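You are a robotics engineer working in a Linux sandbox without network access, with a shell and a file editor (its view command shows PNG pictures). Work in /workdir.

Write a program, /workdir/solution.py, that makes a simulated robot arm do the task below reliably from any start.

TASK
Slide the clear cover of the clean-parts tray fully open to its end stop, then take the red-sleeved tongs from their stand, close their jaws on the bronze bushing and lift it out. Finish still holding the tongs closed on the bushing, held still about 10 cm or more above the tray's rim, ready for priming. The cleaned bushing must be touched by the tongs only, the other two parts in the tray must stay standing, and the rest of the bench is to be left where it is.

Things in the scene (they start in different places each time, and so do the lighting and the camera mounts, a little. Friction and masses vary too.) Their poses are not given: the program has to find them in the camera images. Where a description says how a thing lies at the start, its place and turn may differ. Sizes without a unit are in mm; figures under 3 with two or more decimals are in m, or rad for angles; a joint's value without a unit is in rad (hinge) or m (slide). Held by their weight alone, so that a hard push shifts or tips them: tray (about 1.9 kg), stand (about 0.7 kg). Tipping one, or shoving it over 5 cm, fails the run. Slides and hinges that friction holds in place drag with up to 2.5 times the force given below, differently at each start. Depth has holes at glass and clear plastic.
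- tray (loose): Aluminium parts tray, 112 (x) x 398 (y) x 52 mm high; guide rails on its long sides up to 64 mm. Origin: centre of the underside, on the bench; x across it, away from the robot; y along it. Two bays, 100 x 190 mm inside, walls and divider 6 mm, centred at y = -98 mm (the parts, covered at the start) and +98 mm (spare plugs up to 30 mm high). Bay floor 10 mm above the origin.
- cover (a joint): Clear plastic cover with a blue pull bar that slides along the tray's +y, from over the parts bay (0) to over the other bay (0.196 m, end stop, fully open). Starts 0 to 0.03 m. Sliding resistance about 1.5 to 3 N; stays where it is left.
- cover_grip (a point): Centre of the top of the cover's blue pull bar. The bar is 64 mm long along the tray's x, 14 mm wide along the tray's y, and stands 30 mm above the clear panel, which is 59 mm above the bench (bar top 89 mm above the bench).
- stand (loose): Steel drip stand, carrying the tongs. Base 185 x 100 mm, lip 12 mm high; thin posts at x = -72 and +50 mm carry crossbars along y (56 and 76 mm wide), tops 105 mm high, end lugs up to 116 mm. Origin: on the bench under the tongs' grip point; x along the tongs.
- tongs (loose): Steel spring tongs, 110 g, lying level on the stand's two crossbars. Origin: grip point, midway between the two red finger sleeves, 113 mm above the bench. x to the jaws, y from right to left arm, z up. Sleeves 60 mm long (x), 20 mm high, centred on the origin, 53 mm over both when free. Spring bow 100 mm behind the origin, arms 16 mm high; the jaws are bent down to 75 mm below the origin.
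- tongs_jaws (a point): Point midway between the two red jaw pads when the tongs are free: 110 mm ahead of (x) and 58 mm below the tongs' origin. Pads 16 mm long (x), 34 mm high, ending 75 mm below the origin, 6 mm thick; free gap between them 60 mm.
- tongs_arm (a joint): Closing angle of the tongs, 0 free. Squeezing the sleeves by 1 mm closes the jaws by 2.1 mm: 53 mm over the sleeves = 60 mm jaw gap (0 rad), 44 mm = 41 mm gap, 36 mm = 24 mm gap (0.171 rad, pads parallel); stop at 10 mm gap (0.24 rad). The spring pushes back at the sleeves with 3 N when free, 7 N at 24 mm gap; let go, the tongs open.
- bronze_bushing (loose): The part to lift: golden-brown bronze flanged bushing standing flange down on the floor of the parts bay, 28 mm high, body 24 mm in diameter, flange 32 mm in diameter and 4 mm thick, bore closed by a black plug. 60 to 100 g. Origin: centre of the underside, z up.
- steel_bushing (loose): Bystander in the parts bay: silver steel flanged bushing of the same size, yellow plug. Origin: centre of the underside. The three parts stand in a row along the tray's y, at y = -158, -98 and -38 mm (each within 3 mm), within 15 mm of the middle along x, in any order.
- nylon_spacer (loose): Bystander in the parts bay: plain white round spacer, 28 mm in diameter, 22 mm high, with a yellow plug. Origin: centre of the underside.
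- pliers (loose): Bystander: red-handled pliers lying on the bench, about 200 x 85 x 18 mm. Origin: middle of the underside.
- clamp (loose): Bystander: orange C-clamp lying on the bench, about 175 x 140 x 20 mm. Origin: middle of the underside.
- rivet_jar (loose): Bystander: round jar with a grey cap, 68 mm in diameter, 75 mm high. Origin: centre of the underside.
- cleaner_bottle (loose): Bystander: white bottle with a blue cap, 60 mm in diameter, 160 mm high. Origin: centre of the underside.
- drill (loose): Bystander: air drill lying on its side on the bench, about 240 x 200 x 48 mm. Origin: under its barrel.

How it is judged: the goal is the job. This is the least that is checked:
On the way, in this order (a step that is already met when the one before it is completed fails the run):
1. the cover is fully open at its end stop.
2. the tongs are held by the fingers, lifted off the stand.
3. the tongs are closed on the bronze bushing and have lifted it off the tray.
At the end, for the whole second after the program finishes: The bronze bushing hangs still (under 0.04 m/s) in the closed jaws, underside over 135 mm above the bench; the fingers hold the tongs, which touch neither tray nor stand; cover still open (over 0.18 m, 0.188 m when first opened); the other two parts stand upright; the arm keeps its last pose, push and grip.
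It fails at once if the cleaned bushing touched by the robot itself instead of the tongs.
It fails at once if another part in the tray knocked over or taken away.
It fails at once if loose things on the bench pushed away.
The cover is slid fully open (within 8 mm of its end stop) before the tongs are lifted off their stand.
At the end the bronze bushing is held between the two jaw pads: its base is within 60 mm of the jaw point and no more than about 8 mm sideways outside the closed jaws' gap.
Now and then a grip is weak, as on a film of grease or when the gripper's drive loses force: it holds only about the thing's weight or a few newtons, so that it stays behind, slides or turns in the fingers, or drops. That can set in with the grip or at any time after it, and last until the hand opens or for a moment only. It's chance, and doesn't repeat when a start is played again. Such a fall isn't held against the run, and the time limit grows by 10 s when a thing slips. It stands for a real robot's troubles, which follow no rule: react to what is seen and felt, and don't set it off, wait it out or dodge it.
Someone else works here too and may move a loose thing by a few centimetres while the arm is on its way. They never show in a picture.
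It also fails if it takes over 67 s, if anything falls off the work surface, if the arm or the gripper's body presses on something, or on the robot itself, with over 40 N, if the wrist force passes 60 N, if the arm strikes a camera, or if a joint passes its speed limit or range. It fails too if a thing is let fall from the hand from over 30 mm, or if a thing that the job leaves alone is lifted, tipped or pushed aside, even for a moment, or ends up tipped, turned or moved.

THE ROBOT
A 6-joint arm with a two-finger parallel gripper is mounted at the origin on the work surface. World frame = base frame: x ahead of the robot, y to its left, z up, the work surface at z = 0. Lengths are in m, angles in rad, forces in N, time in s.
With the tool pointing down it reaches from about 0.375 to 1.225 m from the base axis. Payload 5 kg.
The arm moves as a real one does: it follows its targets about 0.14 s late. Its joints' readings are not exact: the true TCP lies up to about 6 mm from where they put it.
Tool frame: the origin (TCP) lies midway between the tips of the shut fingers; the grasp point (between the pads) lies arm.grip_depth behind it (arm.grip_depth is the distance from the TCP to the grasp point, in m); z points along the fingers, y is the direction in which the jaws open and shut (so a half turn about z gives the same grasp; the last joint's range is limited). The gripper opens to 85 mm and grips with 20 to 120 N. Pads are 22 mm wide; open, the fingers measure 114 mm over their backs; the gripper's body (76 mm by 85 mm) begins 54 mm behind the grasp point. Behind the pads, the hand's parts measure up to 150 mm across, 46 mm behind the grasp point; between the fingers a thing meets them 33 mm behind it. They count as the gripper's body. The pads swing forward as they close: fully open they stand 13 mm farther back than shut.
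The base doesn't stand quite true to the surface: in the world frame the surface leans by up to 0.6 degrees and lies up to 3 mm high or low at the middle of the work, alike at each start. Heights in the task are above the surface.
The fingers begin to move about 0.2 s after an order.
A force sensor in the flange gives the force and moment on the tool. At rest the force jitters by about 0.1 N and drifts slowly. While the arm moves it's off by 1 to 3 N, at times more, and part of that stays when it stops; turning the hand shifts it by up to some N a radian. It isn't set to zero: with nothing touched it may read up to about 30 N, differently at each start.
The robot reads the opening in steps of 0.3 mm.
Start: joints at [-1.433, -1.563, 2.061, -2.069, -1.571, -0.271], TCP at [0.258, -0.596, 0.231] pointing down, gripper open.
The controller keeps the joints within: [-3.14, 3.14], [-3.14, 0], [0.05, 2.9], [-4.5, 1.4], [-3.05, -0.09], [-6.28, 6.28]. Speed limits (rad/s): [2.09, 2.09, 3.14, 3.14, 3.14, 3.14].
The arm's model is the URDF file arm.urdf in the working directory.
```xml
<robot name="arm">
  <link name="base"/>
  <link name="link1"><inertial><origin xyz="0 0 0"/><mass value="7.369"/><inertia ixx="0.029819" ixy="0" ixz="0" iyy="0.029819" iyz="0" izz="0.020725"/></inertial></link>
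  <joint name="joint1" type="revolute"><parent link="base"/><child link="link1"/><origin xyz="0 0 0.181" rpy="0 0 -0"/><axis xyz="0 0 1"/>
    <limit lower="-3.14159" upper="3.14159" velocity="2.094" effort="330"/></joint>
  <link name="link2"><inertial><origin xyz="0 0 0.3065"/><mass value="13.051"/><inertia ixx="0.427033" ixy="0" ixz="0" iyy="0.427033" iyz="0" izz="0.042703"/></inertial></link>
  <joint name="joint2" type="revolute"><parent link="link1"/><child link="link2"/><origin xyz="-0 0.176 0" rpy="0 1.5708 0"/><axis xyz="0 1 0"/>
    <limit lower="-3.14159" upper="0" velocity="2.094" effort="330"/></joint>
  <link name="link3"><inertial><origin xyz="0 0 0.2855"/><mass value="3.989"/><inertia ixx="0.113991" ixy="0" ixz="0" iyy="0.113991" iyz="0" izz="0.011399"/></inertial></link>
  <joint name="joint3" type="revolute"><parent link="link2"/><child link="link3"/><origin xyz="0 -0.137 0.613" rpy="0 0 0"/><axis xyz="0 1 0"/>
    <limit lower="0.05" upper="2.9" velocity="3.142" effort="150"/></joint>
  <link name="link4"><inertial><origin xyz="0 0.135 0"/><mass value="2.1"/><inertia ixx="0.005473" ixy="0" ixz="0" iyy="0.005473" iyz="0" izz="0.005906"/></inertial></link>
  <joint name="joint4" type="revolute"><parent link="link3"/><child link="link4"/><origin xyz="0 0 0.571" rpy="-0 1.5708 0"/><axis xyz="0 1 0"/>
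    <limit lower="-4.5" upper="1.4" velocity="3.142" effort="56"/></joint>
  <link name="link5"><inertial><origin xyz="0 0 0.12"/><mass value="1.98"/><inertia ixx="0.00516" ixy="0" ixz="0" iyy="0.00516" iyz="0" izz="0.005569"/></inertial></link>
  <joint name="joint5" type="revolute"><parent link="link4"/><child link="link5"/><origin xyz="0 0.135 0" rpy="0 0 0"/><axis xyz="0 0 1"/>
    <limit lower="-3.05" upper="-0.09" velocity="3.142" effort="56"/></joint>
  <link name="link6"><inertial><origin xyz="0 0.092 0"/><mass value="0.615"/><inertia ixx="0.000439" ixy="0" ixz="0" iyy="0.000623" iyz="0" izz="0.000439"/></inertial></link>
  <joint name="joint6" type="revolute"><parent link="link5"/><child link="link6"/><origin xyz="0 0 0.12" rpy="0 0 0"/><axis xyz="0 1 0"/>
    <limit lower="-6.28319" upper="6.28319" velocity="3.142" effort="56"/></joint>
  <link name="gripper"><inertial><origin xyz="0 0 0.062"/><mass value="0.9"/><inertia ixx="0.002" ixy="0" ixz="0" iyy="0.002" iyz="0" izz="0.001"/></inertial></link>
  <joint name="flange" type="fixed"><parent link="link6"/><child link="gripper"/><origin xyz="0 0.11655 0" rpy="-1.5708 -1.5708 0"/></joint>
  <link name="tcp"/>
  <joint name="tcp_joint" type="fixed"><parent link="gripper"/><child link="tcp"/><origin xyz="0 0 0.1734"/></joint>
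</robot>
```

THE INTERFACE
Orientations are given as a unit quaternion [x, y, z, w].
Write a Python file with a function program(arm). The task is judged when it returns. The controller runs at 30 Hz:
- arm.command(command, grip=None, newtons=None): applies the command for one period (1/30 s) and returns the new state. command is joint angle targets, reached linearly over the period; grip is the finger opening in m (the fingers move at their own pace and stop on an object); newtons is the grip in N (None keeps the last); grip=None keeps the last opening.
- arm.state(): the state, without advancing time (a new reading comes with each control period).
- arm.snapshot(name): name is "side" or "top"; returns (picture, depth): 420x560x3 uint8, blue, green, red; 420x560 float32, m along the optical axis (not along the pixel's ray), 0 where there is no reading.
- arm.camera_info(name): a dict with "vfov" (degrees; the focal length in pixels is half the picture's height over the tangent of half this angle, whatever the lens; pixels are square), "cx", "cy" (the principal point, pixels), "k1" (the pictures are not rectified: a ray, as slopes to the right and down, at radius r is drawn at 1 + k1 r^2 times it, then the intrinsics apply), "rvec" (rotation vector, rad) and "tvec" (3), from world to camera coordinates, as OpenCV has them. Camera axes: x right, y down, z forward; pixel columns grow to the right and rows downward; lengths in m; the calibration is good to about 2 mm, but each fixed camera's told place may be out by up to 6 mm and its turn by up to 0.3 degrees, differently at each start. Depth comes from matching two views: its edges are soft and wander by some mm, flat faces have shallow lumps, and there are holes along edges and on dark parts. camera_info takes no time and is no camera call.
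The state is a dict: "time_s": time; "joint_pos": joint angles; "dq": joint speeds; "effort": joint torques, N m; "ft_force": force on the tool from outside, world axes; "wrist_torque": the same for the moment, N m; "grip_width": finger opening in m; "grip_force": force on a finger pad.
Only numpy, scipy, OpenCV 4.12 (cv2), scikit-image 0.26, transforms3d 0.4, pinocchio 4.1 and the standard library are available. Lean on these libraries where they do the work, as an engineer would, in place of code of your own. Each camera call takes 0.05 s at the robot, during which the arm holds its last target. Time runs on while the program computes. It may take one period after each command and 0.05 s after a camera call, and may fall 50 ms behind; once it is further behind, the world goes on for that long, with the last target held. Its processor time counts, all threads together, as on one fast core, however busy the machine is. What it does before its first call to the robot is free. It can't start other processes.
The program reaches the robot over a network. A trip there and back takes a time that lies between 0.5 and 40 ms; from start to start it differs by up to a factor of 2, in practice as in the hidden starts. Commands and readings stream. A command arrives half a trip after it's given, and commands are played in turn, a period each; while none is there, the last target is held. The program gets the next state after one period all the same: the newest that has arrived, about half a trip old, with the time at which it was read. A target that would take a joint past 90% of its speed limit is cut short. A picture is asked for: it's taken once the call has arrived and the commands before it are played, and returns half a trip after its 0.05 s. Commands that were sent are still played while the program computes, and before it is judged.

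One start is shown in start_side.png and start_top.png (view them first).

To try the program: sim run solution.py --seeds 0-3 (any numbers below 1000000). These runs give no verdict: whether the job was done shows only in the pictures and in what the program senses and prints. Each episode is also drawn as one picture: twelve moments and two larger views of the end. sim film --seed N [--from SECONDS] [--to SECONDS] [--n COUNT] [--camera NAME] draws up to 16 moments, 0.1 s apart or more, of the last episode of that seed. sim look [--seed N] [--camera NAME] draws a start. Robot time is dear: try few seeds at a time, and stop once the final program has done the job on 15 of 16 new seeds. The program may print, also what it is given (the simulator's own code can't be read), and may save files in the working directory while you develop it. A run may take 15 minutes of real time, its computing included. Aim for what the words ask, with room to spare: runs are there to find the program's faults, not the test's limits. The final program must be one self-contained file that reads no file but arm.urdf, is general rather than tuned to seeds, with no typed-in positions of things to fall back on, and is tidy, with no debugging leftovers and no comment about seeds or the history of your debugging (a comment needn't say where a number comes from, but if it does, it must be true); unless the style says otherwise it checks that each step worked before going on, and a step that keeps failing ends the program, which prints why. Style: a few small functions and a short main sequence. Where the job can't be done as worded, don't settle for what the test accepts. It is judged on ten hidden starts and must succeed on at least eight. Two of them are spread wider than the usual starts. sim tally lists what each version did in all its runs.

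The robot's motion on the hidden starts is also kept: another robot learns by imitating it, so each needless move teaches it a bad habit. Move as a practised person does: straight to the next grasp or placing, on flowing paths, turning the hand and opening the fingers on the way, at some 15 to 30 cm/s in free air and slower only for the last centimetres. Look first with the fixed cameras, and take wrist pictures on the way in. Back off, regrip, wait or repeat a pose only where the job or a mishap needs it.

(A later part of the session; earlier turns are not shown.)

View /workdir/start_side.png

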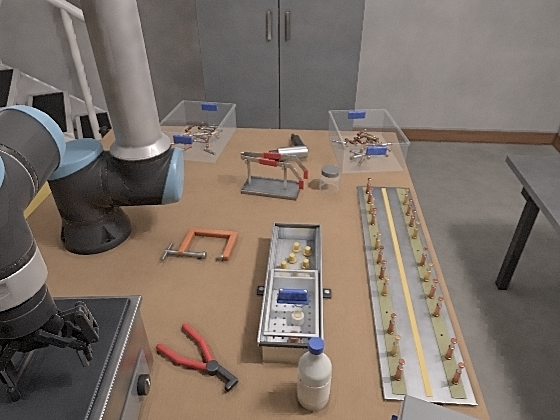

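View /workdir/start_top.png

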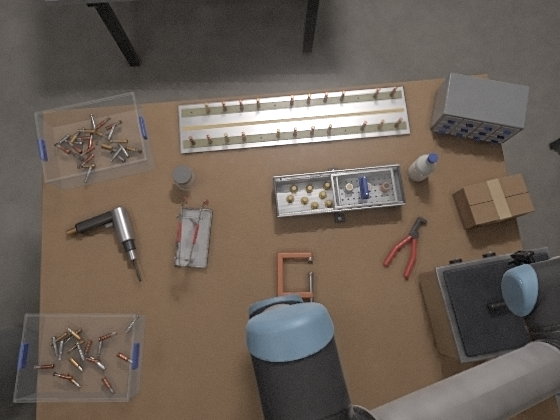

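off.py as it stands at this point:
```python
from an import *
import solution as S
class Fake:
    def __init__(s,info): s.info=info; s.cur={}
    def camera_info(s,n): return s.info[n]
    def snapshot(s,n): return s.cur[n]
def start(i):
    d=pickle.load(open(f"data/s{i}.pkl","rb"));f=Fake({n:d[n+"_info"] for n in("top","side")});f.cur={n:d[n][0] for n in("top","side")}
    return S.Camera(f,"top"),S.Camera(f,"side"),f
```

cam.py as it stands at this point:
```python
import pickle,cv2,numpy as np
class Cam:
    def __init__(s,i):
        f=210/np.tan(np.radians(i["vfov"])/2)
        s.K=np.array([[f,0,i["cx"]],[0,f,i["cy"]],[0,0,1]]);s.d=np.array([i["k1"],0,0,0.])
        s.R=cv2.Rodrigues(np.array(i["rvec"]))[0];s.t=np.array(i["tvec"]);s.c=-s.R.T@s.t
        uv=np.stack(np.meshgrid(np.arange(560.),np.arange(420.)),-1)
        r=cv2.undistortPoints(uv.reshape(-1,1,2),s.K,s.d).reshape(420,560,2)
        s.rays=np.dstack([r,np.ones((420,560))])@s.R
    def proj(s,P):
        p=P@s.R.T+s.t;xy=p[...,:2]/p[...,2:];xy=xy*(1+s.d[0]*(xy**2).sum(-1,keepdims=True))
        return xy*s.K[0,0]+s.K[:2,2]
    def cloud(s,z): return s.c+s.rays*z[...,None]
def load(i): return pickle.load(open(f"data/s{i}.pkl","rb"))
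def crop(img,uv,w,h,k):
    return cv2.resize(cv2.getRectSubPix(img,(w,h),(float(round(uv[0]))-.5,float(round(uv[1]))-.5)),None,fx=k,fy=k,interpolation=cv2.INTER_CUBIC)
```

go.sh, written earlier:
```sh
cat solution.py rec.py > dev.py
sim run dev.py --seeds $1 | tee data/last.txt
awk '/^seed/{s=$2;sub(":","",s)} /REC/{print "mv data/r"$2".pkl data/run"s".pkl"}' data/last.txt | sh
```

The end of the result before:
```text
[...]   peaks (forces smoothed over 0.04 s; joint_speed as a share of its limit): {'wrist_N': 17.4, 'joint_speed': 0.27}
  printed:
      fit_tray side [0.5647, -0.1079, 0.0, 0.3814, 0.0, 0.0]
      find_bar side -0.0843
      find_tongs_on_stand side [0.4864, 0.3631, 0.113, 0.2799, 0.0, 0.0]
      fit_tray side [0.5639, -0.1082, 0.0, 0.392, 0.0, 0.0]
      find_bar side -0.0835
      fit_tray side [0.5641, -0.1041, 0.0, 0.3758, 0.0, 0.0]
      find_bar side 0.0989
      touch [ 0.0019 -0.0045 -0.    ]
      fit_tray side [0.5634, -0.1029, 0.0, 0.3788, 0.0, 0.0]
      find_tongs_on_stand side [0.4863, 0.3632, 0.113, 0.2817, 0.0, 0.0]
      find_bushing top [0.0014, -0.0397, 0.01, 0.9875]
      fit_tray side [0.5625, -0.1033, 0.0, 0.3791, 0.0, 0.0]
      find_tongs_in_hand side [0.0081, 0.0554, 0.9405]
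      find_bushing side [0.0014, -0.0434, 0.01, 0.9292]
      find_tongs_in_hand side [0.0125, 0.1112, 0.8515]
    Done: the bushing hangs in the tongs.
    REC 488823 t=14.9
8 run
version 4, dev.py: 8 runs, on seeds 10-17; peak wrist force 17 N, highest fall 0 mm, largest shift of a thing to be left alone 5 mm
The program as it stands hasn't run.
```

```bash
cd /workdir; cp $(ls -t pics/film_*_13.png | head -1) pics/f.png; cat > an8.py <<'E'
from off import *
from cam import crop
T=[]
for s in map(int,sys.argv[1:]):
    r=load(s);f=Fake(r["info"]);f.cur={n:x for n,k,x in r["snaps"][:2]};side=S.Camera(f,"side")
    sn=[x for x in r["snaps"] if x[0]=="side"];col=[]
    for n,k,x in sn[-2:]:
        fk(r["log"][k-1][0]);p=dd.oMf[m.getFrameId("tcp")].act(np.array([.11,0,.05]))
        col.append(crop(x[0],side.project(p),46,60,5))
    T.append(np.vstack(col))
cv2.imwrite("pics/a.png",np.hstack(T))
E
python3 an8.py 10 11 12 13 14 15 16 17
```

View /workdir/pics/a.png

View /workdir/pics/f.png

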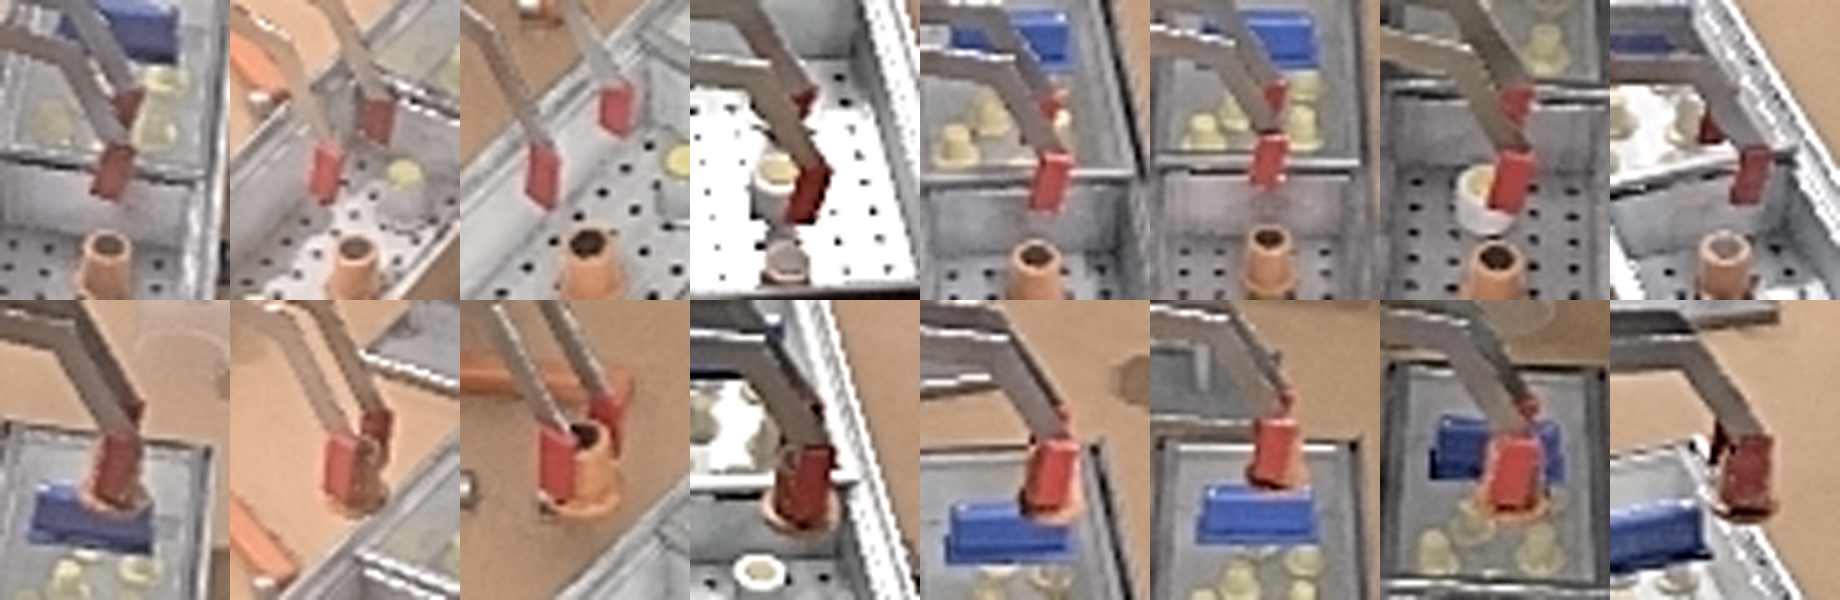

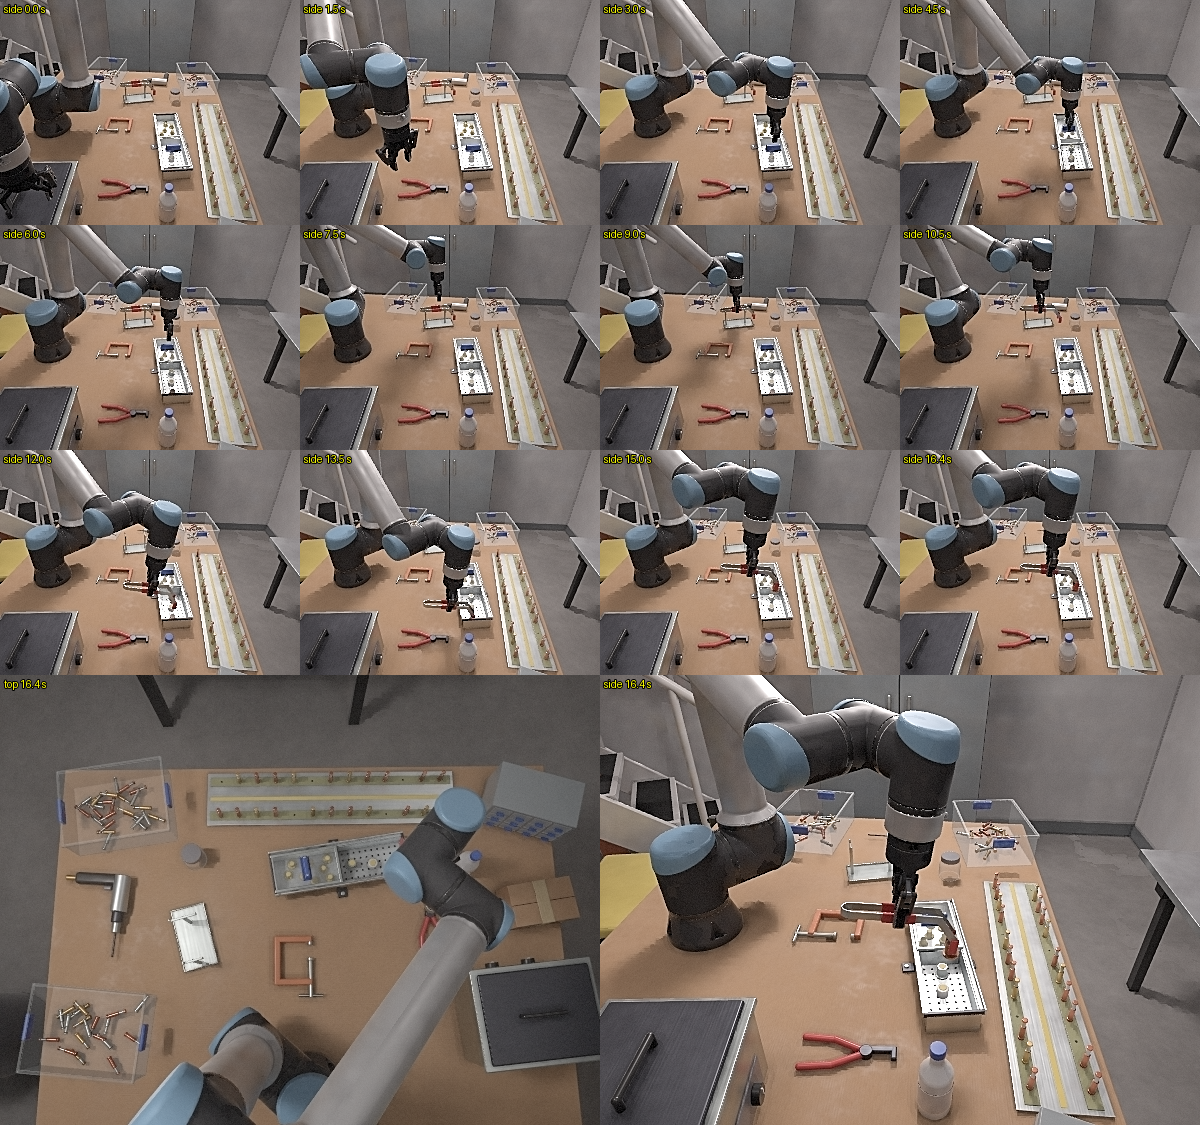

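```bash
cd /workdir; cat > inj.txt <<'E'

_S=dict(t=0,phase=None,done=False,until=-1,grip=None)
_step=Hand.step
def _st(s,pose,grip=None,newtons=None):
    _S["t"]+=1
    if grip is not None:_S["grip"]=grip
    if not _S["done"] and _S["phase"]=="lift":
        n=_S["t"]-_S["t0"]
        if MODE=="behind" and n==1 or MODE.startswith("drop") and n==int(MODE[4:]): _S.update(done=True,until=_S["t"]+12,w=.066)
        if MODE.startswith("bush") and s.holds_bushing() and pose[2]>float(MODE[4:]): _S.update(done=True,until=_S["t"]+6,w=.052)
        if MODE=="weak" and n==40: _S.update(done=True,until=1e9,w=.051)
    if _S["until"]>1e8 and grip==WIDE:_S["until"]=-1
    if _S["t"]<=_S["until"]: grip=_S["w"]
    else: grip=_S["grip"]
    _step(s,pose,grip,newtons)
Hand.step=_st
_lb,_tt,_oc=Job.lift_bushing,Job.take_tongs,Job.open_cover
def _l(s):
    _S.update(phase="lift",t0=_S["t"])
    if MODE=="moved": s.tray=s.tray+[-.03,.035,0,-.15,0,0]
    r=_lb(s);_S["phase"]=None;return r
def _t(s,f):
    print("take",f,_S["t"]/30)
    if MODE=="moved": s.stand=s.stand+[.03,-.035,0,.2,0,0]
    if MODE=="pivot" and not _S["done"]:
        _S["done"]=True;g=s.hand.grip
        def gg(*a):
            s.hand.move(s.hand.target-[0,0,0,0,.45,0]);g(*a);del s.hand.grip
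        s.hand.grip=gg
    return _tt(s,f)
def _o(s):
    if MODE=="moved": s.tray=s.tray+[.03,.035,0,.15,0,0]
    return _oc(s)
Job.lift_bushing,Job.take_tongs,Job.open_cover=_l,_t,_o
E
cat > inj.sh <<'E'
echo "=== $1"; (echo "MODE='$1'"; cat inj.txt) > inj.py; sh go.sh $2 inj.py | grep -v "fit_tray\|find_bar\|touch"
E
sh inj.sh behind 1; sh inj.sh drop35 3; sh inj.sh drop55 4; sh inj.sh pivot 8; sh inj.sh bush0.2 9; sh inj.sh moved 11; sh inj.sh weak 12
```

```text
=== behind
seed 1: ran (33.52 s, 0.09 s of it while the program computed)
  peaks (forces smoothed over 0.04 s; joint_speed as a share of its limit): {'wrist_N': 34.71, 'joint_speed': 0.29}
  printed:
      find_tongs_on_stand side [0.5118, 0.3567, 0.113, -0.306, 0.0, 0.0]
    take False 8.4
      find_tongs_on_stand side [0.5119, 0.3568, 0.113, -0.3065, 0.0, 0.0]
      find_bushing top [-0.0045, -0.0957, 0.01, 0.9817]
    Mishap: the tongs slipped on the way
      find_tongs_on_stand side [0.5084, 0.3559, 0.113, -0.3554, 0.0, 0.0]
    take False 12.9
      find_tongs_on_stand side [0.5087, 0.3555, 0.113, -0.3592, 0.0, 0.0]
      find_bushing top [-0.0042, -0.0954, 0.01, 0.9831]
      find_tongs_in_hand side [0.0045, 0.2924, 0.947]
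    Mishap: the tongs have turned in the fingers
      find_tongs_in_hand side [0.0054, 0.3033, 0.9624]
      find_tongs_on_stand side [0.5042, 0.3501, 0.113, -0.3145, 0.0, 0.0]
    take False 22.9
      find_tongs_on_stand side [0.5045, 0.3506, 0.113, -0.3242, 0.0, 0.0]
      find_bushing top [-0.0039, -0.0955, 0.01, 0.9852]
      find_tongs_in_hand side [0.0011, 0.0752, 0.9631]
      find_bushing side [-0.0021, -0.1001, 0.01, 0.9706]
      find_tongs_in_hand side [0.002, 0.0996, 0.9086]
    Done: the bushing hangs in the tongs.
    REC 110603 t=32.2
seed 1 drawn, picture: /workdir/pics/film_28_1.png
1 run
=== drop35
seed 3: ran (26.47 s, 0.55 s of it while the program computed)
  peaks (forces smoothed over 0.04 s; joint_speed as a share of its limit): {'wrist_N': 13.79, 'joint_speed': 0.36}
  printed:
      find_tongs_on_stand side [0.5278, 0.3128, 0.113, -0.3923, 0.0, 0.0]
    take False 4.6
      find_tongs_on_stand side [0.5279, 0.3129, 0.113, -0.3942, 0.0, 0.0]
      find_bushing top [-0.0096, -0.159, 0.01, 0.9826]
    Mishap: the tongs slipped on the way
      find_tongs_on_stand side None
    take True 10.366666666666667
      find_bushing top [-0.0098, -0.1598, 0.01, 0.9831]
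      find_tongs_anywhere side [0.5064, 0.0822, 0.0348, -0.4766, -0.354, -0.0077]
      find_tongs_in_hand side [0.0032, 0.0019, 0.9382]
      find_bushing side [-0.0116, -0.1529, 0.01, 0.8244]
      find_tongs_in_hand side [0.0059, 0.0384, 0.947]
    Done: the bushing hangs in the tongs.
    REC 375155 t=25.2
seed 3 drawn, picture: /workdir/pics/film_29_3.png
1 run
=== drop55
seed 4: stopped at 67.00 s: out of time (67.0 s, 1.25 s of it while the program computed)
  peaks (forces smoothed over 0.04 s; joint_speed as a share of its limit): {'wrist_N': 16.06, 'joint_speed': 0.47}
  printed:
      find_tongs_on_stand side [0.4682, 0.2931, 0.113, 0.0157, 0.0, 0.0]
    take False 5.0
      find_tongs_on_stand side [0.4686, 0.293, 0.113, 0.0203, 0.0, 0.0]
      find_bushing top [-0.014, -0.1557, 0.01, 0.9882]
    Mishap: the tongs slipped on the way
      find_tongs_on_stand side None
    take True 11.0
      find_bushing top [-0.0151, -0.1539, 0.01, 0.9552]
      find_tongs_anywhere side [0.425, -0.1522, 0.0421, -0.1384, -0.4552, 0.0453]
      find_tongs_in_hand side [0.0068, 0.1109, 0.9457]
      find_bushing side [-0.0157, -0.1479, 0.01, 0.8343]
    Mishap: the jaws don't hold the bushing
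      find_tongs_in_hand side [0.0051, -0.05, 0.962]
      find_tongs_on_stand side [0.465, 0.288, 0.113, 0.0183, 0.0, 0.0]
    take False 27.5
      find_tongs_on_stand side [0.4649, 0.2893, 0.113, 0.009, 0.0, 0.0]
      find_bushing top [-0.0243, -0.1487, 0.01, 0.9458]
      find_bushing top [-0.025, -0.1493, 0.01, 0.9489]
      find_tongs_anywhere side [0.467, 0.2927, 0.1127, 0.0162, 0.0334, 0.0092]
      find_tongs_in_hand side [0.0003, -0.0086, 0.9635]
      find_bushing side [-0.026, -0.1408, 0.01, 0.8907]
    Mishap: the jaws don't hold the bushing
      find_tongs_in_hand side [-0.0006, -0.2047, 0.9806]
      find_tongs_on_stand side [0.4656, 0.2859, 0.113, 0.0386, 0.0, 0.0]
    take False 48.56666666666667
      find_tongs_on_stand side [0.4654, 0.2876, 0.113, 0.035, 0.0, 0.0]
      find_bushing top [-0.0291, -0.1468, 0.01, 0.9251]
      find_bushing top [-0.028, -0.1456, 0.01, 0.8882]
      find_tongs_anywhere side [0.4676, 0.2909, 0.1129, 0.0218, 0.0266, 0.0183]
      find_tongs_in_hand side [0.0009, 0.0144, 0.9546]
      find_bushing side [-0.0317, -0.1429, 0.01, 0.9014]
seed 4 drawn, picture: /workdir/pics/film_30_4.png
1 run
=== pivot
seed 8: stopped at 16.96 s: the force at the wrist passed 60 N (16.96 s, 0.06 s of it while the program computed)
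  peaks (forces smoothed over 0.04 s; joint_speed as a share of its limit): {'wrist_N': 63.01, 'joint_speed': 0.39}
  printed:
      find_tongs_on_stand side [0.4946, 0.2743, 0.113, -0.3974, 0.0, 0.0]
    take False 5.166666666666667
      find_tongs_on_stand side [0.4947, 0.2754, 0.113, -0.4035, 0.0, 0.0]
      find_bushing top [-0.0002, -0.0989, 0.01, 0.981]
      find_tongs_in_hand side [0.0201, 1.0065, 0.9244]
    Mishap: the tongs have turned in the fingers
      find_tongs_in_hand side [0.0339, 1.0805, 0.8212]
seed 8 drawn, picture: /workdir/pics/film_31_8.png
1 run
=== bush0.2
seed 9: ran (60.9 s, 0.06 s of it while the program computed)
  peaks (forces smoothed over 0.04 s; joint_speed as a share of its limit): {'wrist_N': 12.51, 'joint_speed': 0.29}
  printed:
      find_tongs_on_stand side [0.4199, 0.3553, 0.113, -0.09, 0.0, 0.0]
    take False 4.966666666666667
      find_tongs_on_stand side [0.4201, 0.3542, 0.113, -0.0832, 0.0, 0.0]
      find_bushing top [-0.0087, -0.0346, 0.01, 0.9692]
      find_tongs_in_hand side [0.0036, 0.0514, 0.9459]
      find_bushing side [-0.0088, -0.0387, 0.01, 0.9415]
    Mishap: the jaws don't hold the bushing
      find_tongs_in_hand side [0.0005, -0.0688, 0.9716]
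      find_tongs_on_stand side [0.4196, 0.349, 0.113, -0.0966, 0.0, 0.0]
    take False 21.2
      find_tongs_on_stand side [0.4196, 0.3496, 0.113, -0.0975, 0.0, 0.0]
      find_bushing top [0.0059, -0.0281, 0.01, 0.9549]
      find_tongs_in_hand side [0.0033, 0.043, 0.9096]
      find_bushing side [0.0056, -0.0218, 0.01, 0.9325]
    Mishap: the jaws don't hold the bushing
      find_tongs_in_hand side [0.0023, -0.1542, 0.9814]
      find_tongs_on_stand side [0.4181, 0.3456, 0.113, -0.0801, 0.0, 0.0]
    take False 33.266666666666666
      find_tongs_on_stand side [0.418, 0.3468, 0.113, -0.0823, 0.0, 0.0]
      find_bushing top [0.0048, -0.0282, 0.01, 0.9661]
      find_tongs_in_hand side [0.0041, 0.0505, 0.9157]
      find_bushing side [0.0055, -0.0216, 0.01, 0.9337]
    Mishap: the jaws don't hold the bushing
      find_tongs_in_hand side [0.0029, -0.1443, 0.9779]
      find_tongs_on_stand side [0.4168, 0.3442, 0.113, -0.0563, 0.0, 0.0]
    take False 45.46666666666667
      find_tongs_on_stand side [0.4166, 0.3449, 0.113, -0.0519, 0.0, 0.0]
      find_bushing top [0.005, -0.027, 0.01, 0.9645]
      find_tongs_in_hand side [0.0037, 0.0564, 0.9099]
      find_bushing side [0.0057, -0.0217, 0.01, 0.9327]
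    Mishap: the jaws don't hold the bushing
      find_tongs_in_hand side [0.0028, -0.1342, 0.978]
      find_tongs_on_stand side [0.4142, 0.3406, 0.113, -0.0441, 0.0, 0.0]
    Stopped: the tongs or the bushing keep slipping
    REC 659683 t=59.6
seed 9 drawn, picture: /workdir/pics/film_32_9.png
1 run
=== moved
seed 11: ran (16.02 s, 0.05 s of it while the program computed)
  peaks (forces smoothed over 0.04 s; joint_speed as a share of its limit): {'wrist_N': 14.3, 'joint_speed': 0.35}
  printed:
      find_tongs_on_stand side [0.5289, 0.2686, 0.113, -0.4032, 0.0, 0.0]
    take False 5.5
      find_tongs_on_stand side [0.529, 0.267, 0.113, -0.3957, 0.0, 0.0]
      find_bushing top [0.0128, -0.1, 0.01, 0.9785]
      find_tongs_in_hand side [-0.0006, 0.0269, 0.8849]
      find_bushing side [0.0113, -0.1038, 0.01, 0.9682]
      find_tongs_in_hand side [0.0023, 0.0507, 0.9424]
    Done: the bushing hangs in the tongs.
    REC 829685 t=14.7
seed 11 drawn, picture: /workdir/pics/film_33_11.png
1 run
=== weak
seed 12: ran (22.69 s, 0.05 s of it while the program computed)
  peaks (forces smoothed over 0.04 s; joint_speed as a share of its limit): {'wrist_N': 15.91, 'joint_speed': 0.31}
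  printed:
      find_tongs_on_stand side [0.5538, 0.2636, 0.113, -0.1341, 0.0, 0.0]
    take False 4.366666666666666
      find_tongs_on_stand side [0.5538, 0.2636, 0.113, -0.134, 0.0, 0.0]
      find_bushing top [-0.0089, -0.0983, 0.01, 0.9833]
    Mishap: the tongs slipped on the way
      find_tongs_in_hand side [0.0021, 0.0193, 0.9867]
      find_tongs_on_stand side [0.5523, 0.2623, 0.113, -0.1334, 0.0, 0.0]
    take False 13.266666666666667
      find_tongs_on_stand side [0.5521, 0.264, 0.113, -0.137, 0.0, 0.0]
      find_bushing top [-0.0091, -0.0984, 0.01, 0.9816]
      find_tongs_in_hand side [0.0027, 0.0286, 0.9502]
      find_bushing side [-0.0076, -0.1022, 0.01, 0.9725]
      find_tongs_in_hand side [0.0035, 0.035, 0.8967]
    Done: the bushing hangs in the tongs.
    REC 592057 t=21.4
seed 12 drawn, picture: /workdir/pics/film_34_12.png
1 run
```

```bash
cd /workdir; sim film --seed 8 --from 7 --to 17 --n 16; sim film --seed 4 --from 9.5 --to 25 --n 16; sim film --seed 1 --from 10 --to 19 --n 16; cat > an9.py <<'E'
from off import *
from cam import crop
r=load(9);f=Fake(r["info"]);f.cur={n:x for n,k,x in r["snaps"][:2]};C={n:S.Camera(f,n) for n in("top","side")}
T=[crop(x[0],C[n].project(np.array([.59,-.16,.04])),70,90,4) for n,k,x in r["snaps"][4:12]]
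cv2.imwrite("pics/a.png",np.vstack([np.hstack(T[:4]),np.hstack(T[4:])]))
for s in(1,9):
  r=load(s);f0=r["log"][0][2]["ft_force"]
  print([k for n,k,x in r["snaps"]])
  print(" ".join("%d:%.0f/%.0f/%.0f/z%.0f"%(i,st["grip_width"]*1e3,st["grip_force"],(st["ft_force"]-f0)[2],fk(st["joint_pos"])[2]*1e3) for i,(q,g,st) in enumerate(r["log"][:800]) if i>280 and i%5==0))
E
python3 an9.py
```

```text
picture: /workdir/pics/part_0_8.png
picture: /workdir/pics/part_1_4.png
picture: /workdir/pics/part_2_1.png
[0, 0, 74, 133, 141, 166, 181, 208, 223, 252, 319, 319, 387, 388, 388, 515, 603, 687, 703, 703, 829, 911]
285:85/0/1/z201 290:85/0/-0/z204 295:85/0/-1/z204 300:85/0/1/z202 305:85/0/1/z197 310:85/0/2/z185 315:85/0/-1/z164 320:85/0/0/z144 325:85/0/2/z139 330:85/0/-1/z119 335:85/0/-0/z98 340:85/0/1/z90 345:67/0/1/z90 350:42/7/14/z91 355:36/8/14/z91 360:37/7/-2/z94 365:60/0/-0/z115 370:66/0/1/z133 375:75/0/0/z135 380:85/0/0/z135 385:85/0/-1/z136 390:85/0/-0/z144 395:85/0/1/z138 400:85/0/1/z117 405:85/0/-0/z97 410:85/0/1/z90 415:67/0/1/z90 420:42/7/2/z90 425:36/8/2/z90 430:37/8/-2/z94 435:45/5/-4/z115 440:45/5/-0/z149 445:45/5/-1/z173 450:45/5/-0/z188 455:45/5/-1/z196 460:45/5/-1/z200 465:45/5/-2/z203 470:45/5/1/z204 475:45/5/-2/z204 480:45/5/-3/z203 485:45/5/-2/z202 490:45/5/-1/z199 495:45/5/-3/z193 500:45/5/-2/z183 505:45/5/-2/z169 510:45/5/-2/z162 515:45/5/-1/z161 520:45/5/-2/z164 525:36/7/-1/z180 530:36/7/-2/z195 535:36/7/-1/z200 540:36/7/-2/z202 545:36/7/-2/z203 550:36/7/-1/z203 555:36/7/-1/z204 560:36/7/-1/z204 565:36/7/-0/z204 570:36/7/-1/z204 575:36/7/-1/z204 580:36/7/-1/z204 585:36/7/-1/z204 590:36/7/-1/z204 595:36/7/-2/z204 600:36/7/-1/z204 605:36/7/-0/z204 610:36/7/0/z204 615:36/7/-0/z202 620:36/7/0/z197 625:36/7/1/z181 630:36/7/2/z157 635:36/7/1/z132 640:36/7/0/z109 645:36/7/1/z97 650:36/7/0/z93 655:36/7/1/z89 660:51/2/1/z89 665:74/0/2/z89 670:85/0/2/z89 675:85/0/1/z89 680:85/0/1/z101 685:85/0/2/z126 690:85/0/1/z143 695:85/0/1/z143 700:85/0/1/z143 705:85/0/1/z144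 710:85/0/1/z138 715:85/0/-1/z117 720:85/0/-1/z96 725:85/0/1/z90 730:67/2/4/z90 735:42/7/13/z91 740:36/8/13/z91 745:37/7/-3/z94 750:45/5/-2/z115 755:45/5/-0/z149 760:45/5/1/z173 765:45/5/0/z188 770:45/5/0/z196 775:45/5/-0/z201 780:45/5/-0/z203 785:45/5/-2/z204 790:45/5/-1/z204 795:45/5/-1/z203
[0, 0, 79, 149, 218, 218, 342, 562, 636, 643, 643, 766, 921, 998, 1009, 1009, 1132, 1287, 1364, 1375, 1375, 1498, 1653, 1729]
285:45/5/-1/z203 290:45/5/-1/z207 295:45/5/-2/z209 300:45/5/-1/z210 305:45/5/-3/z210 310:45/5/-1/z209 315:45/5/-2/z207 320:45/5/-3/z203 325:45/5/-1/z195 330:45/5/-1/z182 335:45/5/-3/z171 340:45/5/-1/z168 345:45/5/-1/z168 350:45/5/1/z163 355:45/5/-1/z144 360:45/5/-2/z120 365:45/5/-2/z103 370:45/5/-1/z98 375:36/16/-0/z97 380:35/60/-0/z97 385:35/60/-4/z100 390:35/60/-3/z117 395:35/60/-3/z145 400:35/60/-2/z175 405:35/60/-2/z205 410:52/3/-0/z234 415:42/5/-1/z237 420:26/59/-1/z217 425:26/59/-1/z192 430:26/59/-1/z167 435:26/59/-0/z142 440:26/59/-0/z118 445:26/58/4/z101 450:31/9/0/z98 455:45/5/-1/z97 460:45/5/-2/z98 465:45/5/-3/z113 470:45/5/-2/z136 475:45/5/-1/z159 480:45/5/-3/z170 485:36/7/-1/z187 490:36/7/-2/z202 495:36/7/-1/z206 500:36/7/-2/z208 505:36/7/0/z209 510:36/7/-2/z210 515:36/7/-2/z210 520:36/7/-1/z210 525:36/7/-2/z210 530:36/7/-0/z210 535:36/7/0/z210 540:36/7/-2/z209 545:36/7/-1/z209 550:36/7/-0/z209 555:36/7/-1/z209 560:36/7/-1/z209 565:36/7/-1/z209 570:36/7/0/z204 575:36/7/-1/z183 580:36/7/-2/z159 585:36/7/-0/z134 590:36/7/-2/z112 595:36/7/-1/z102 600:36/7/-1/z98 605:36/7/0/z95 610:55/0/0/z95 615:79/0/0/z95 620:85/0/0/z95 625:85/0/-1/z96 630:85/0/-2/z111 635:85/0/0/z136 640:85/0/-0/z149 645:85/0/-0/z149 650:85/0/1/z142 655:85/0/1/z120 660:85/0/-2/z101 665:84/0/-0/z95 670:62/2/3/z95 675:37/8/13/z96 680:36/7/8/z96 685:41/6/-3/z102 690:45/5/-3/z127 695:45/5/-1/z160 700:45/5/-1/z183 705:45/5/-2/z196 710:45/5/-2/z203 715:45/5/-2/z207 720:45/5/-1/z209 725:45/5/-0/z210 730:45/5/-2/z210 735:45/5/1/z209 740:45/5/0/z207 745:45/5/-2/z202 750:45/5/-1/z193 755:45/5/-2/z179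 760:45/5/-2/z169 765:45/5/-1/z168 770:45/5/-2/z168 775:45/5/0/z159 780:45/5/-1/z137 785:45/5/-2/z114 790:45/4/-0/z101 795:45/4/-1/z98
```

View /workdir/pics/part_0_8.png

View /workdir/pics/part_1_4.png

View /workdir/pics/part_2_1.png

View /workdir/pics/a.png

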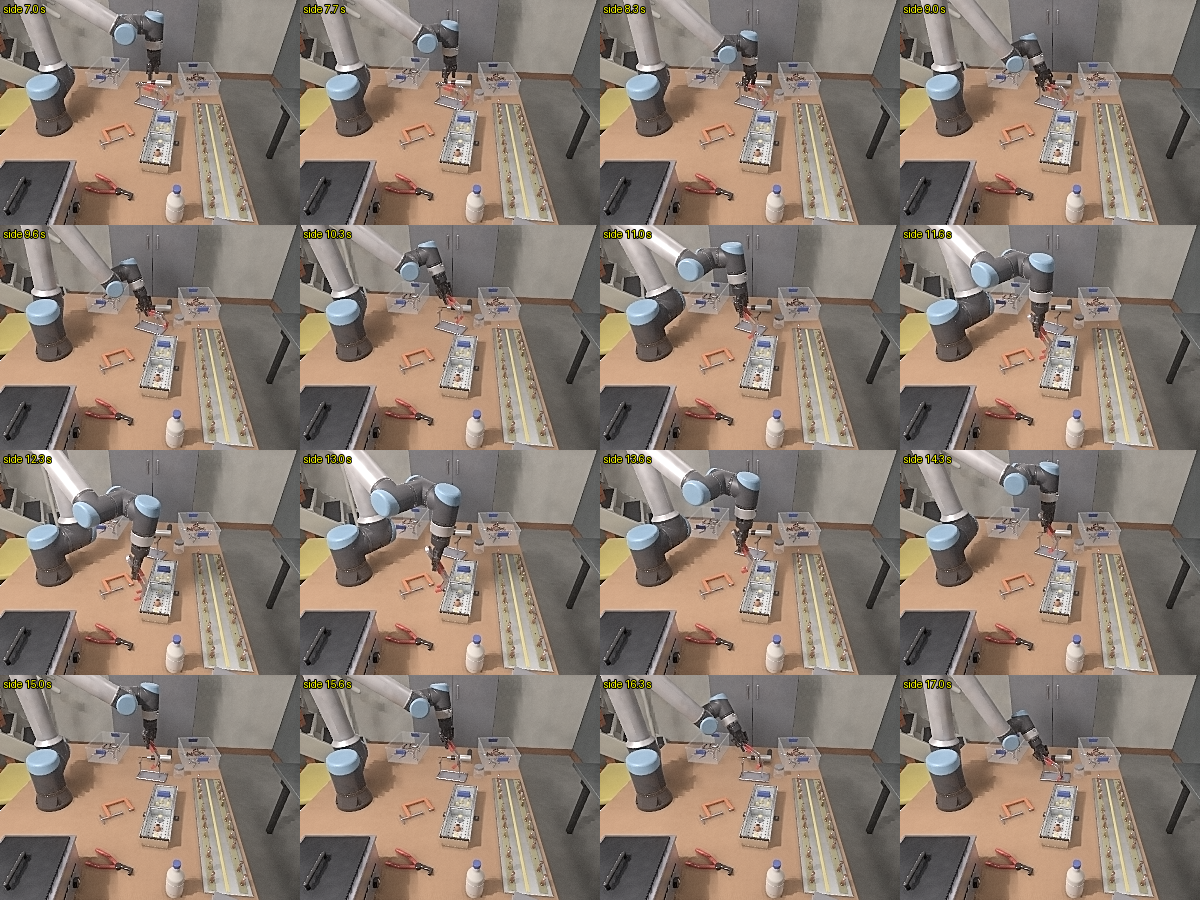

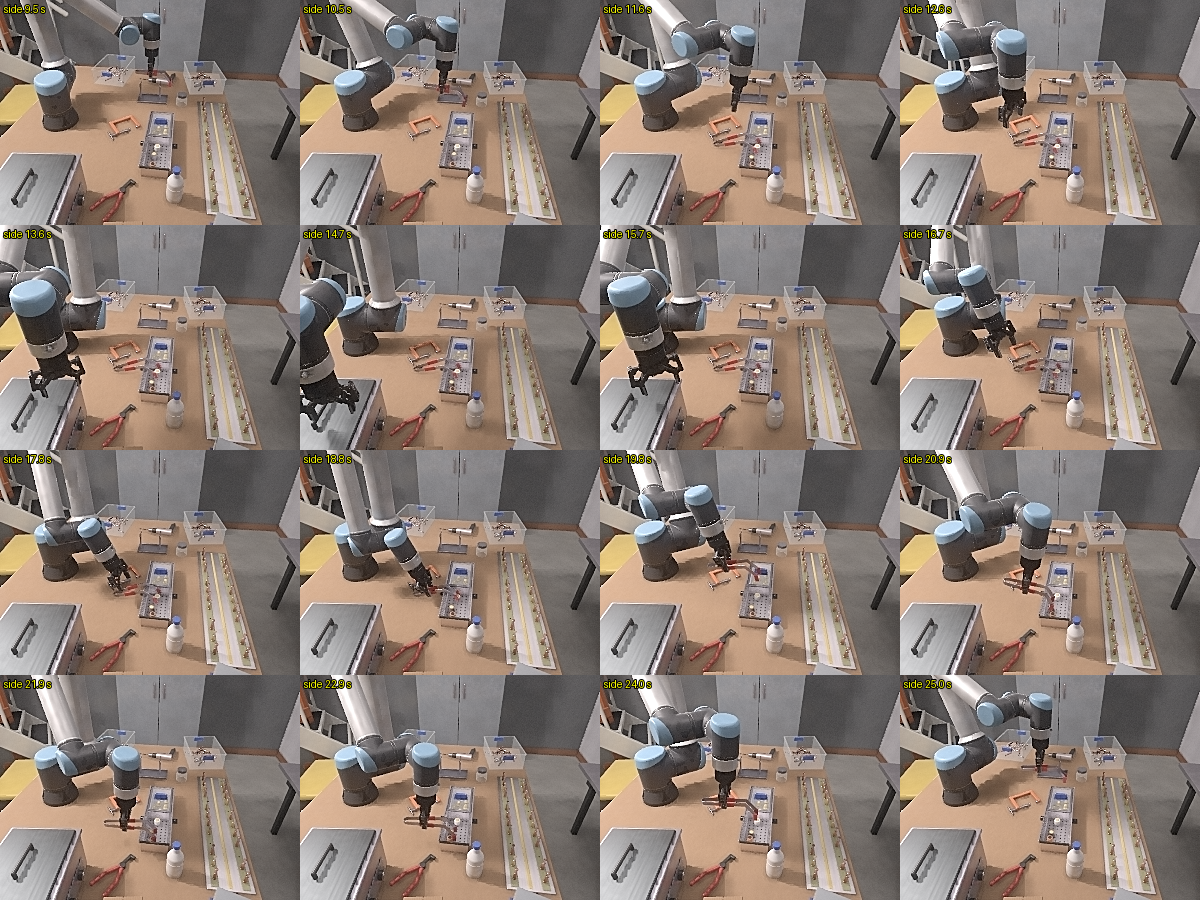

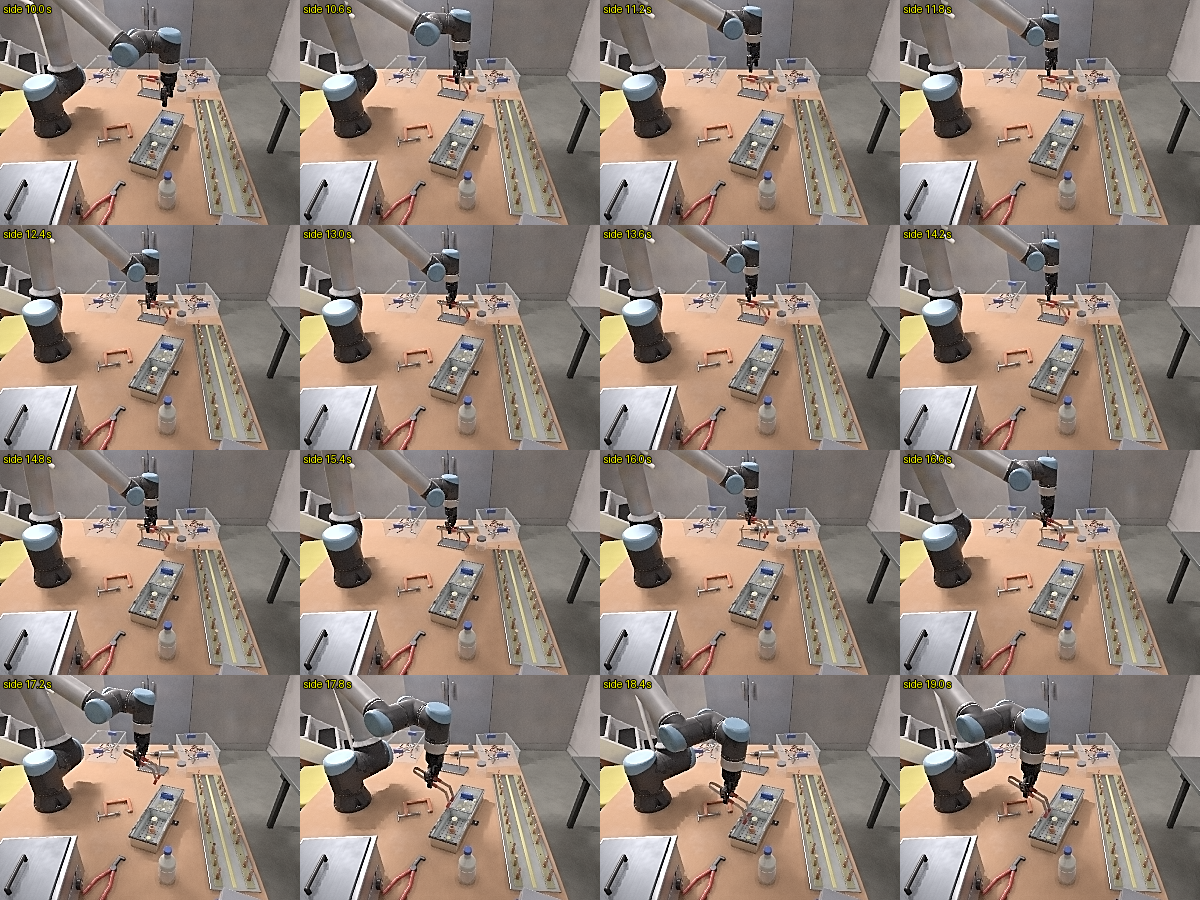

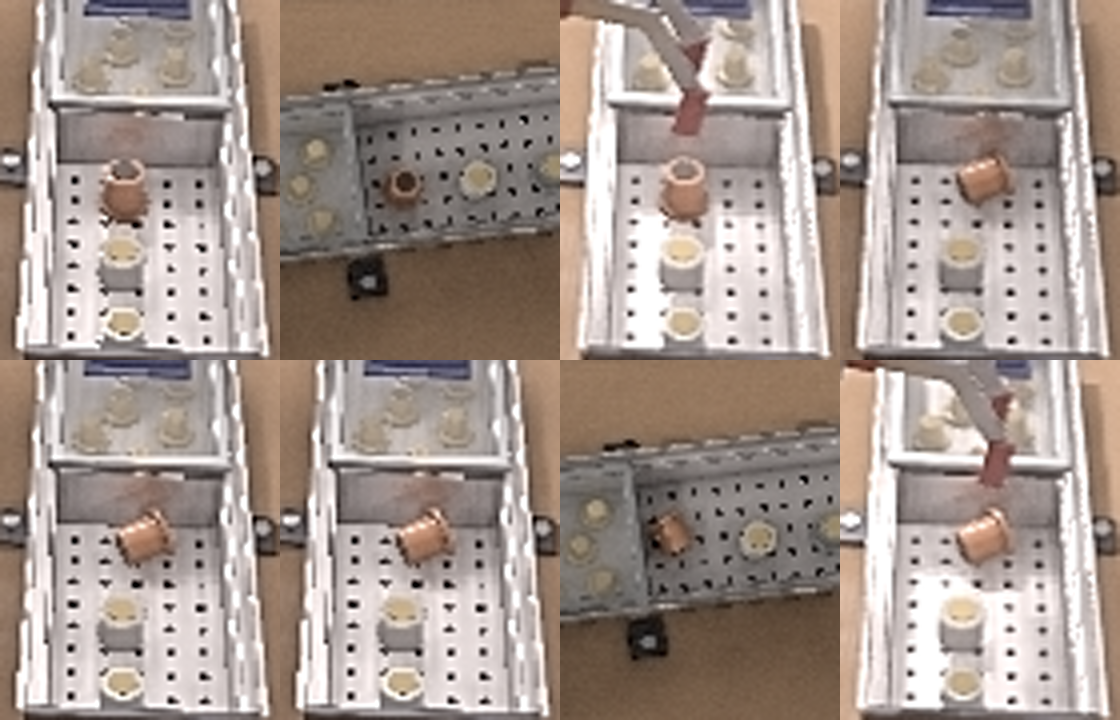

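```bash
cd /workdir; cat > an10.py <<'E'
from off import *
from cam import crop
np.set_printoptions(precision=1,suppress=True,linewidth=220)
M=pin.buildModelFromUrdf("arm.urdf");T=[]
for s in [1]+list(range(3,18)):
    if s in(4,8):continue
    r=load(s);f=Fake(r["info"]);f.cur={n:x for n,k,x in r["snaps"][:2]};f.state=lambda:r["log"][0][2];J=S.Job(f,M)
    for n,k,x in r["snaps"][2:9 if s==1 else 5]:
        if n=="top":continue
        f.cur[n]=x;J.look();side=J.side;J.hand.read(r["log"][k-1][2])
        face=S.local(side.xyz[(side.blue>.06)&side.between(.066,.082)],J.tray);face=face[(abs(face[:,:2])<[.04,.15]).all(1)]
        sil=S.fit_shape([(side,side.blue)],lambda p:S.place(S.BAR,S.shifted(J.tray,*p)),2,[0,np.median(face[:,1])+.005],[.002]*2)
        if face[:,1].mean()>0: print(s,k,"tray",J.tray[:2]*1e3,"hand",S.local(J.hand.pose()[:3],J.tray)*1e3,len(face),np.percentile(face[:,1]+.007,[10,25,50,75,90])*1e3,"sil",sil[0]*1e3)
        if s==1:T.append(crop(x[0],side.project(S.place(np.array([0,.098,.08]),J.tray)),60,70,4))
    if s==1:
        R=S.rot(J.tray[3]);f0=r["log"][76][2]["ft_force"]
        print(" ".join("%d:%.0f:%.1f/%.0f"%(i,S.local(fk(q)-J.hand.offset,J.tray)[1]*1e3,*((st["ft_force"]-f0)@R)[1:]) for i,(q,g,st) in enumerate(r["log"][:215]) if i>112))
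cv2.imwrite("pics/a.png",np.hstack(T))
E
python3 an10.py
```

```text
1 133 tray [ 576.1 -111.2] hand [  2.9  85.9 112.6] 121 [72.8 74.3 75.2 76.5 77.6] sil [-0.3 69.7]
1 141 tray [ 576.1 -111.5] hand [  1.3  78.8 115. ] 128 [72.9 74.5 75.8 77.  78.4] sil [-0.4 70.5]
1 166 tray [ 576.2 -110.7] hand [ 0.5 96.8 71.1] 92 [82.2 84.9 86.8 88.9 90.8] sil [ 0.3 82. ]
1 181 tray [ 576.2 -111.1] hand [  0.1  90.5 108.3] 129 [87.3 88.2 89.3 90.1 91.2] sil [-0.  83.3]
1 208 tray [ 576.6 -111. ] hand [  0.1 102.4  72. ] 79 [86.5 89.2 91.  92.4 93.5] sil [ 0.3 86.3]
1 223 tray [ 576.2 -110.8] hand [  0.6  95.2 108.7] 129 [90.1 91.2 92.7 94.1 95.4] sil [ 0.1 87.6]
113:80:-5.1/13 114:85:-4.3/21 115:85:-5.3/26 116:85:-4.1/32 117:85:-3.1/31 118:85:-1.9/15 119:85:-2.5/-5 120:85:-2.7/-4 121:85:-3.2/-4 122:85:-4.0/-4 123:85:-3.2/-5 124:85:-2.4/-4 125:85:-2.2/-4 126:85:-2.9/-2 127:85:-0.4/0 128:85:0.2/0 129:85:-0.3/-0 130:85:-0.7/-1 131:85:-0.1/0 132:85:-0.3/-0 133:84:0.1/-0 134:82:0.0/-1 135:80:0.5/-1 136:76:0.3/-0 137:74:0.7/-0 138:72:1.0/-0 139:71:0.7/-1 140:71:0.4/-0 141:71:0.3/-1 142:71:0.4/-1 143:71:0.1/-0 144:71:0.2/1 145:71:-0.4/1 146:71:-0.3/0 147:71:-0.3/0 148:71:-0.1/0 149:72:0.2/1 150:74:-0.0/1 151:76:-0.4/0 152:78:-0.1/-1 153:82:-0.1/-1 154:86:-0.5/-2 155:90:-0.7/-2 156:93:-1.2/-2 157:95:0.6/-1 158:96:-0.0/-1 159:97:-5.4/3 160:98:-3.4/3 161:99:-3.2/2 162:99:-3.1/2 163:99:-3.3/2 164:99:-4.0/2 165:99:-3.0/2 166:99:-3.2/3 167:99:-3.7/2 168:99:-3.3/-2 169:98:-3.1/-4 170:98:-3.3/-4 171:98:-2.6/-4 172:97:-1.5/-4 173:96:0.1/-3 174:94:1.3/-1 175:92:1.5/-1 176:89:0.4/-2 177:86:0.0/-1 178:84:0.9/-0 179:82:0.9/0 180:82:0.4/-0 181:83:-1.3/0 182:83:-0.1/-0 183:84:-0.3/-0 184:84:0.1/-0 185:84:0.5/-0 186:84:0.3/0 187:84:0.2/0 188:85:0.0/1 189:85:-0.3/1 190:87:-0.5/0 191:89:-0.0/-1 192:91:-0.4/-0 193:94:0.6/-0 194:96:0.5/-1 195:97:-0.5/-2 196:98:0.1/-2 197:99:-0.3/-1 198:100:-0.8/-1 199:100:-0.8/-0 200:101:-0.9/-0 201:102:-0.7/-0 202:103:-3.0/2 203:104:-3.7/3 204:104:-3.7/3 205:104:-3.7/3 206:104:-3.8/3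 207:104:-3.5/3 208:104:-3.6/3 209:104:-3.4/3 210:103:-3.6/-2 211:103:-3.7/-3 212:103:-3.1/-4 213:103:-2.5/-4 214:102:-1.5/-3
3 138 tray [ 605.3 -222. ] hand [  1.1 113.   66.6] 77 [ 95.8  97.2  98.5 100.1 101. ] sil [ 0. 95.]
3 212 tray [ 605.4 -221. ] hand [-177.3  506.5  158.3] 143 [ 96.7  97.8  99.  100.  101.2] sil [-0.7 95.3]
5 162 tray [639.9 -22.1] hand [  1.  114.8  66.6] 66 [ 94.5  96.5  98.9 100.5 101.7] sil [-0.9 93.6]
5 213 tray [640.1 -20.9] hand [-181.6  263.1  160.7] 113 [92.7 94.4 96.4 97.5 98.9] sil [-1.3 93.1]
6 136 tray [ 510.4 -161.8] hand [  0.7 113.5  66.5] 81 [87.5 91.1 94.6 97.6 99.2] sil [-0.3 91.4]
6 194 tray [ 510.5 -162.2] hand [-200.3  337.3  158. ] 130 [ 95.8  96.8  98.2  99.5 102.7] sil [-1.7 94.4]
7 142 tray [ 603.4 -238.2] hand [ -0.3 113.7  66.8] 89 [ 94.8  96.6  97.9  99.2 100.8] sil [-1.  93.9]
7 226 tray [ 603.3 -237.4] hand [-23.9 645.8 158.2] 146 [ 95.8  96.8  97.8  99.  100.1] sil [-0.9 95.3]
9 149 tray [ 585.7 -111.7] hand [ -0.  112.2  66.5] 23 [ 96.6  97.3  99.2 100.9 102.1] sil [-1.8 96. ]
9 218 tray [ 585.7 -110.6] hand [-126.   475.   157.8] 112 [ 95.6  96.8  98.5 100.6 102. ] sil [-1.5 96.1]
10 155 tray [637.9 -60.9] hand [ -0.5 112.6  66.6] 59 [ 95.3  96.2  97.5  99.  100.4] sil [-1.3 94.3]
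10 215 tray [637.8 -59.8] hand [-228.   274.4  159.7] 112 [ 94.8  96.   98.   98.9 100.7] sil [-0.5 93.4]
11 165 tray [516.9 -38.3] hand [  2.5 115.8  66.5] 71 [91.8 94.1 96.  98.6 99.5] sil [-0.  91.8]
11 212 tray [517.2 -37.3] hand [-76.7 264.2 159.3] 108 [ 94.3  95.3  96.9  98.7 100.6] sil [-1.5 95.6]
12 131 tray [ 509.2 -189.1] hand [  0.1 111.   66.6] 84 [ 90.9  96.1 100.2 101.9 104.3] sil [ 0.3 96. ]
12 197 tray [ 509.6 -188.1] hand [-194.6  404.4  160.5] 119 [ 97.9  98.5  99.8 100.8 102. ] sil [-0.9 96.4]
13 153 tray [619.9 -99.8] hand [ -1.  112.4  66.5] 74 [ 92.7  94.9  97.5  99.  100.8] sil [-0.8 93.7]
13 219 tray [620.3 -98.9] hand [-145.9  444.8  159.4] 120 [ 95.4  96.5  98.1  99.3 100.2] sil [-1.7 93. ]
14 150 tray [588.4 -95.7] hand [ -0.3 111.3  66.8] 90 [ 91.9  96.   97.8  99.7 102.1] sil [-0.9 94.9]
14 207 tray [587.7 -94. ] hand [-62.8 378.3 160.2] 118 [ 96.7  97.4  98.8  99.8 101.2] sil [-0.7 95.2]
15 155 tray [540.3   0.8] hand [ -0.2 110.7  66.7] 73 [ 92.2  95.5  97.5  98.9 100.8] sil [ 0.5 97.3]
15 210 tray [539.9   2.2] hand [-85.  349.  159.8] 108 [ 94.9  96.5  98.1  99.5 101.1] sil [ 0.1 96.7]
16 160 tray [ 647.6 -117.4] hand [  0.6 118.2  66.4] 99 [ 94.4  96.8  98.6 100.3 102.1] sil [-1.5 94.5]
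16 217 tray [ 647.8 -117.3] hand [-144.7  356.8  160.9] 142 [ 96.8  98.1  99.8 100.9 101.8] sil [-1.3 96.2]
17 148 tray [ 564.1 -104.1] hand [ -3.2 108.1  66.9] 82 [ 94.8  97.3  98.9 100.8 103.7] sil [-1.5 94.8]
17 214 tray [ 563.4 -102.9] hand [100.  453.8 159.5] 117 [ 95.   95.9  97.6  99.3 100.3] sil [-1.2 94.8]
```

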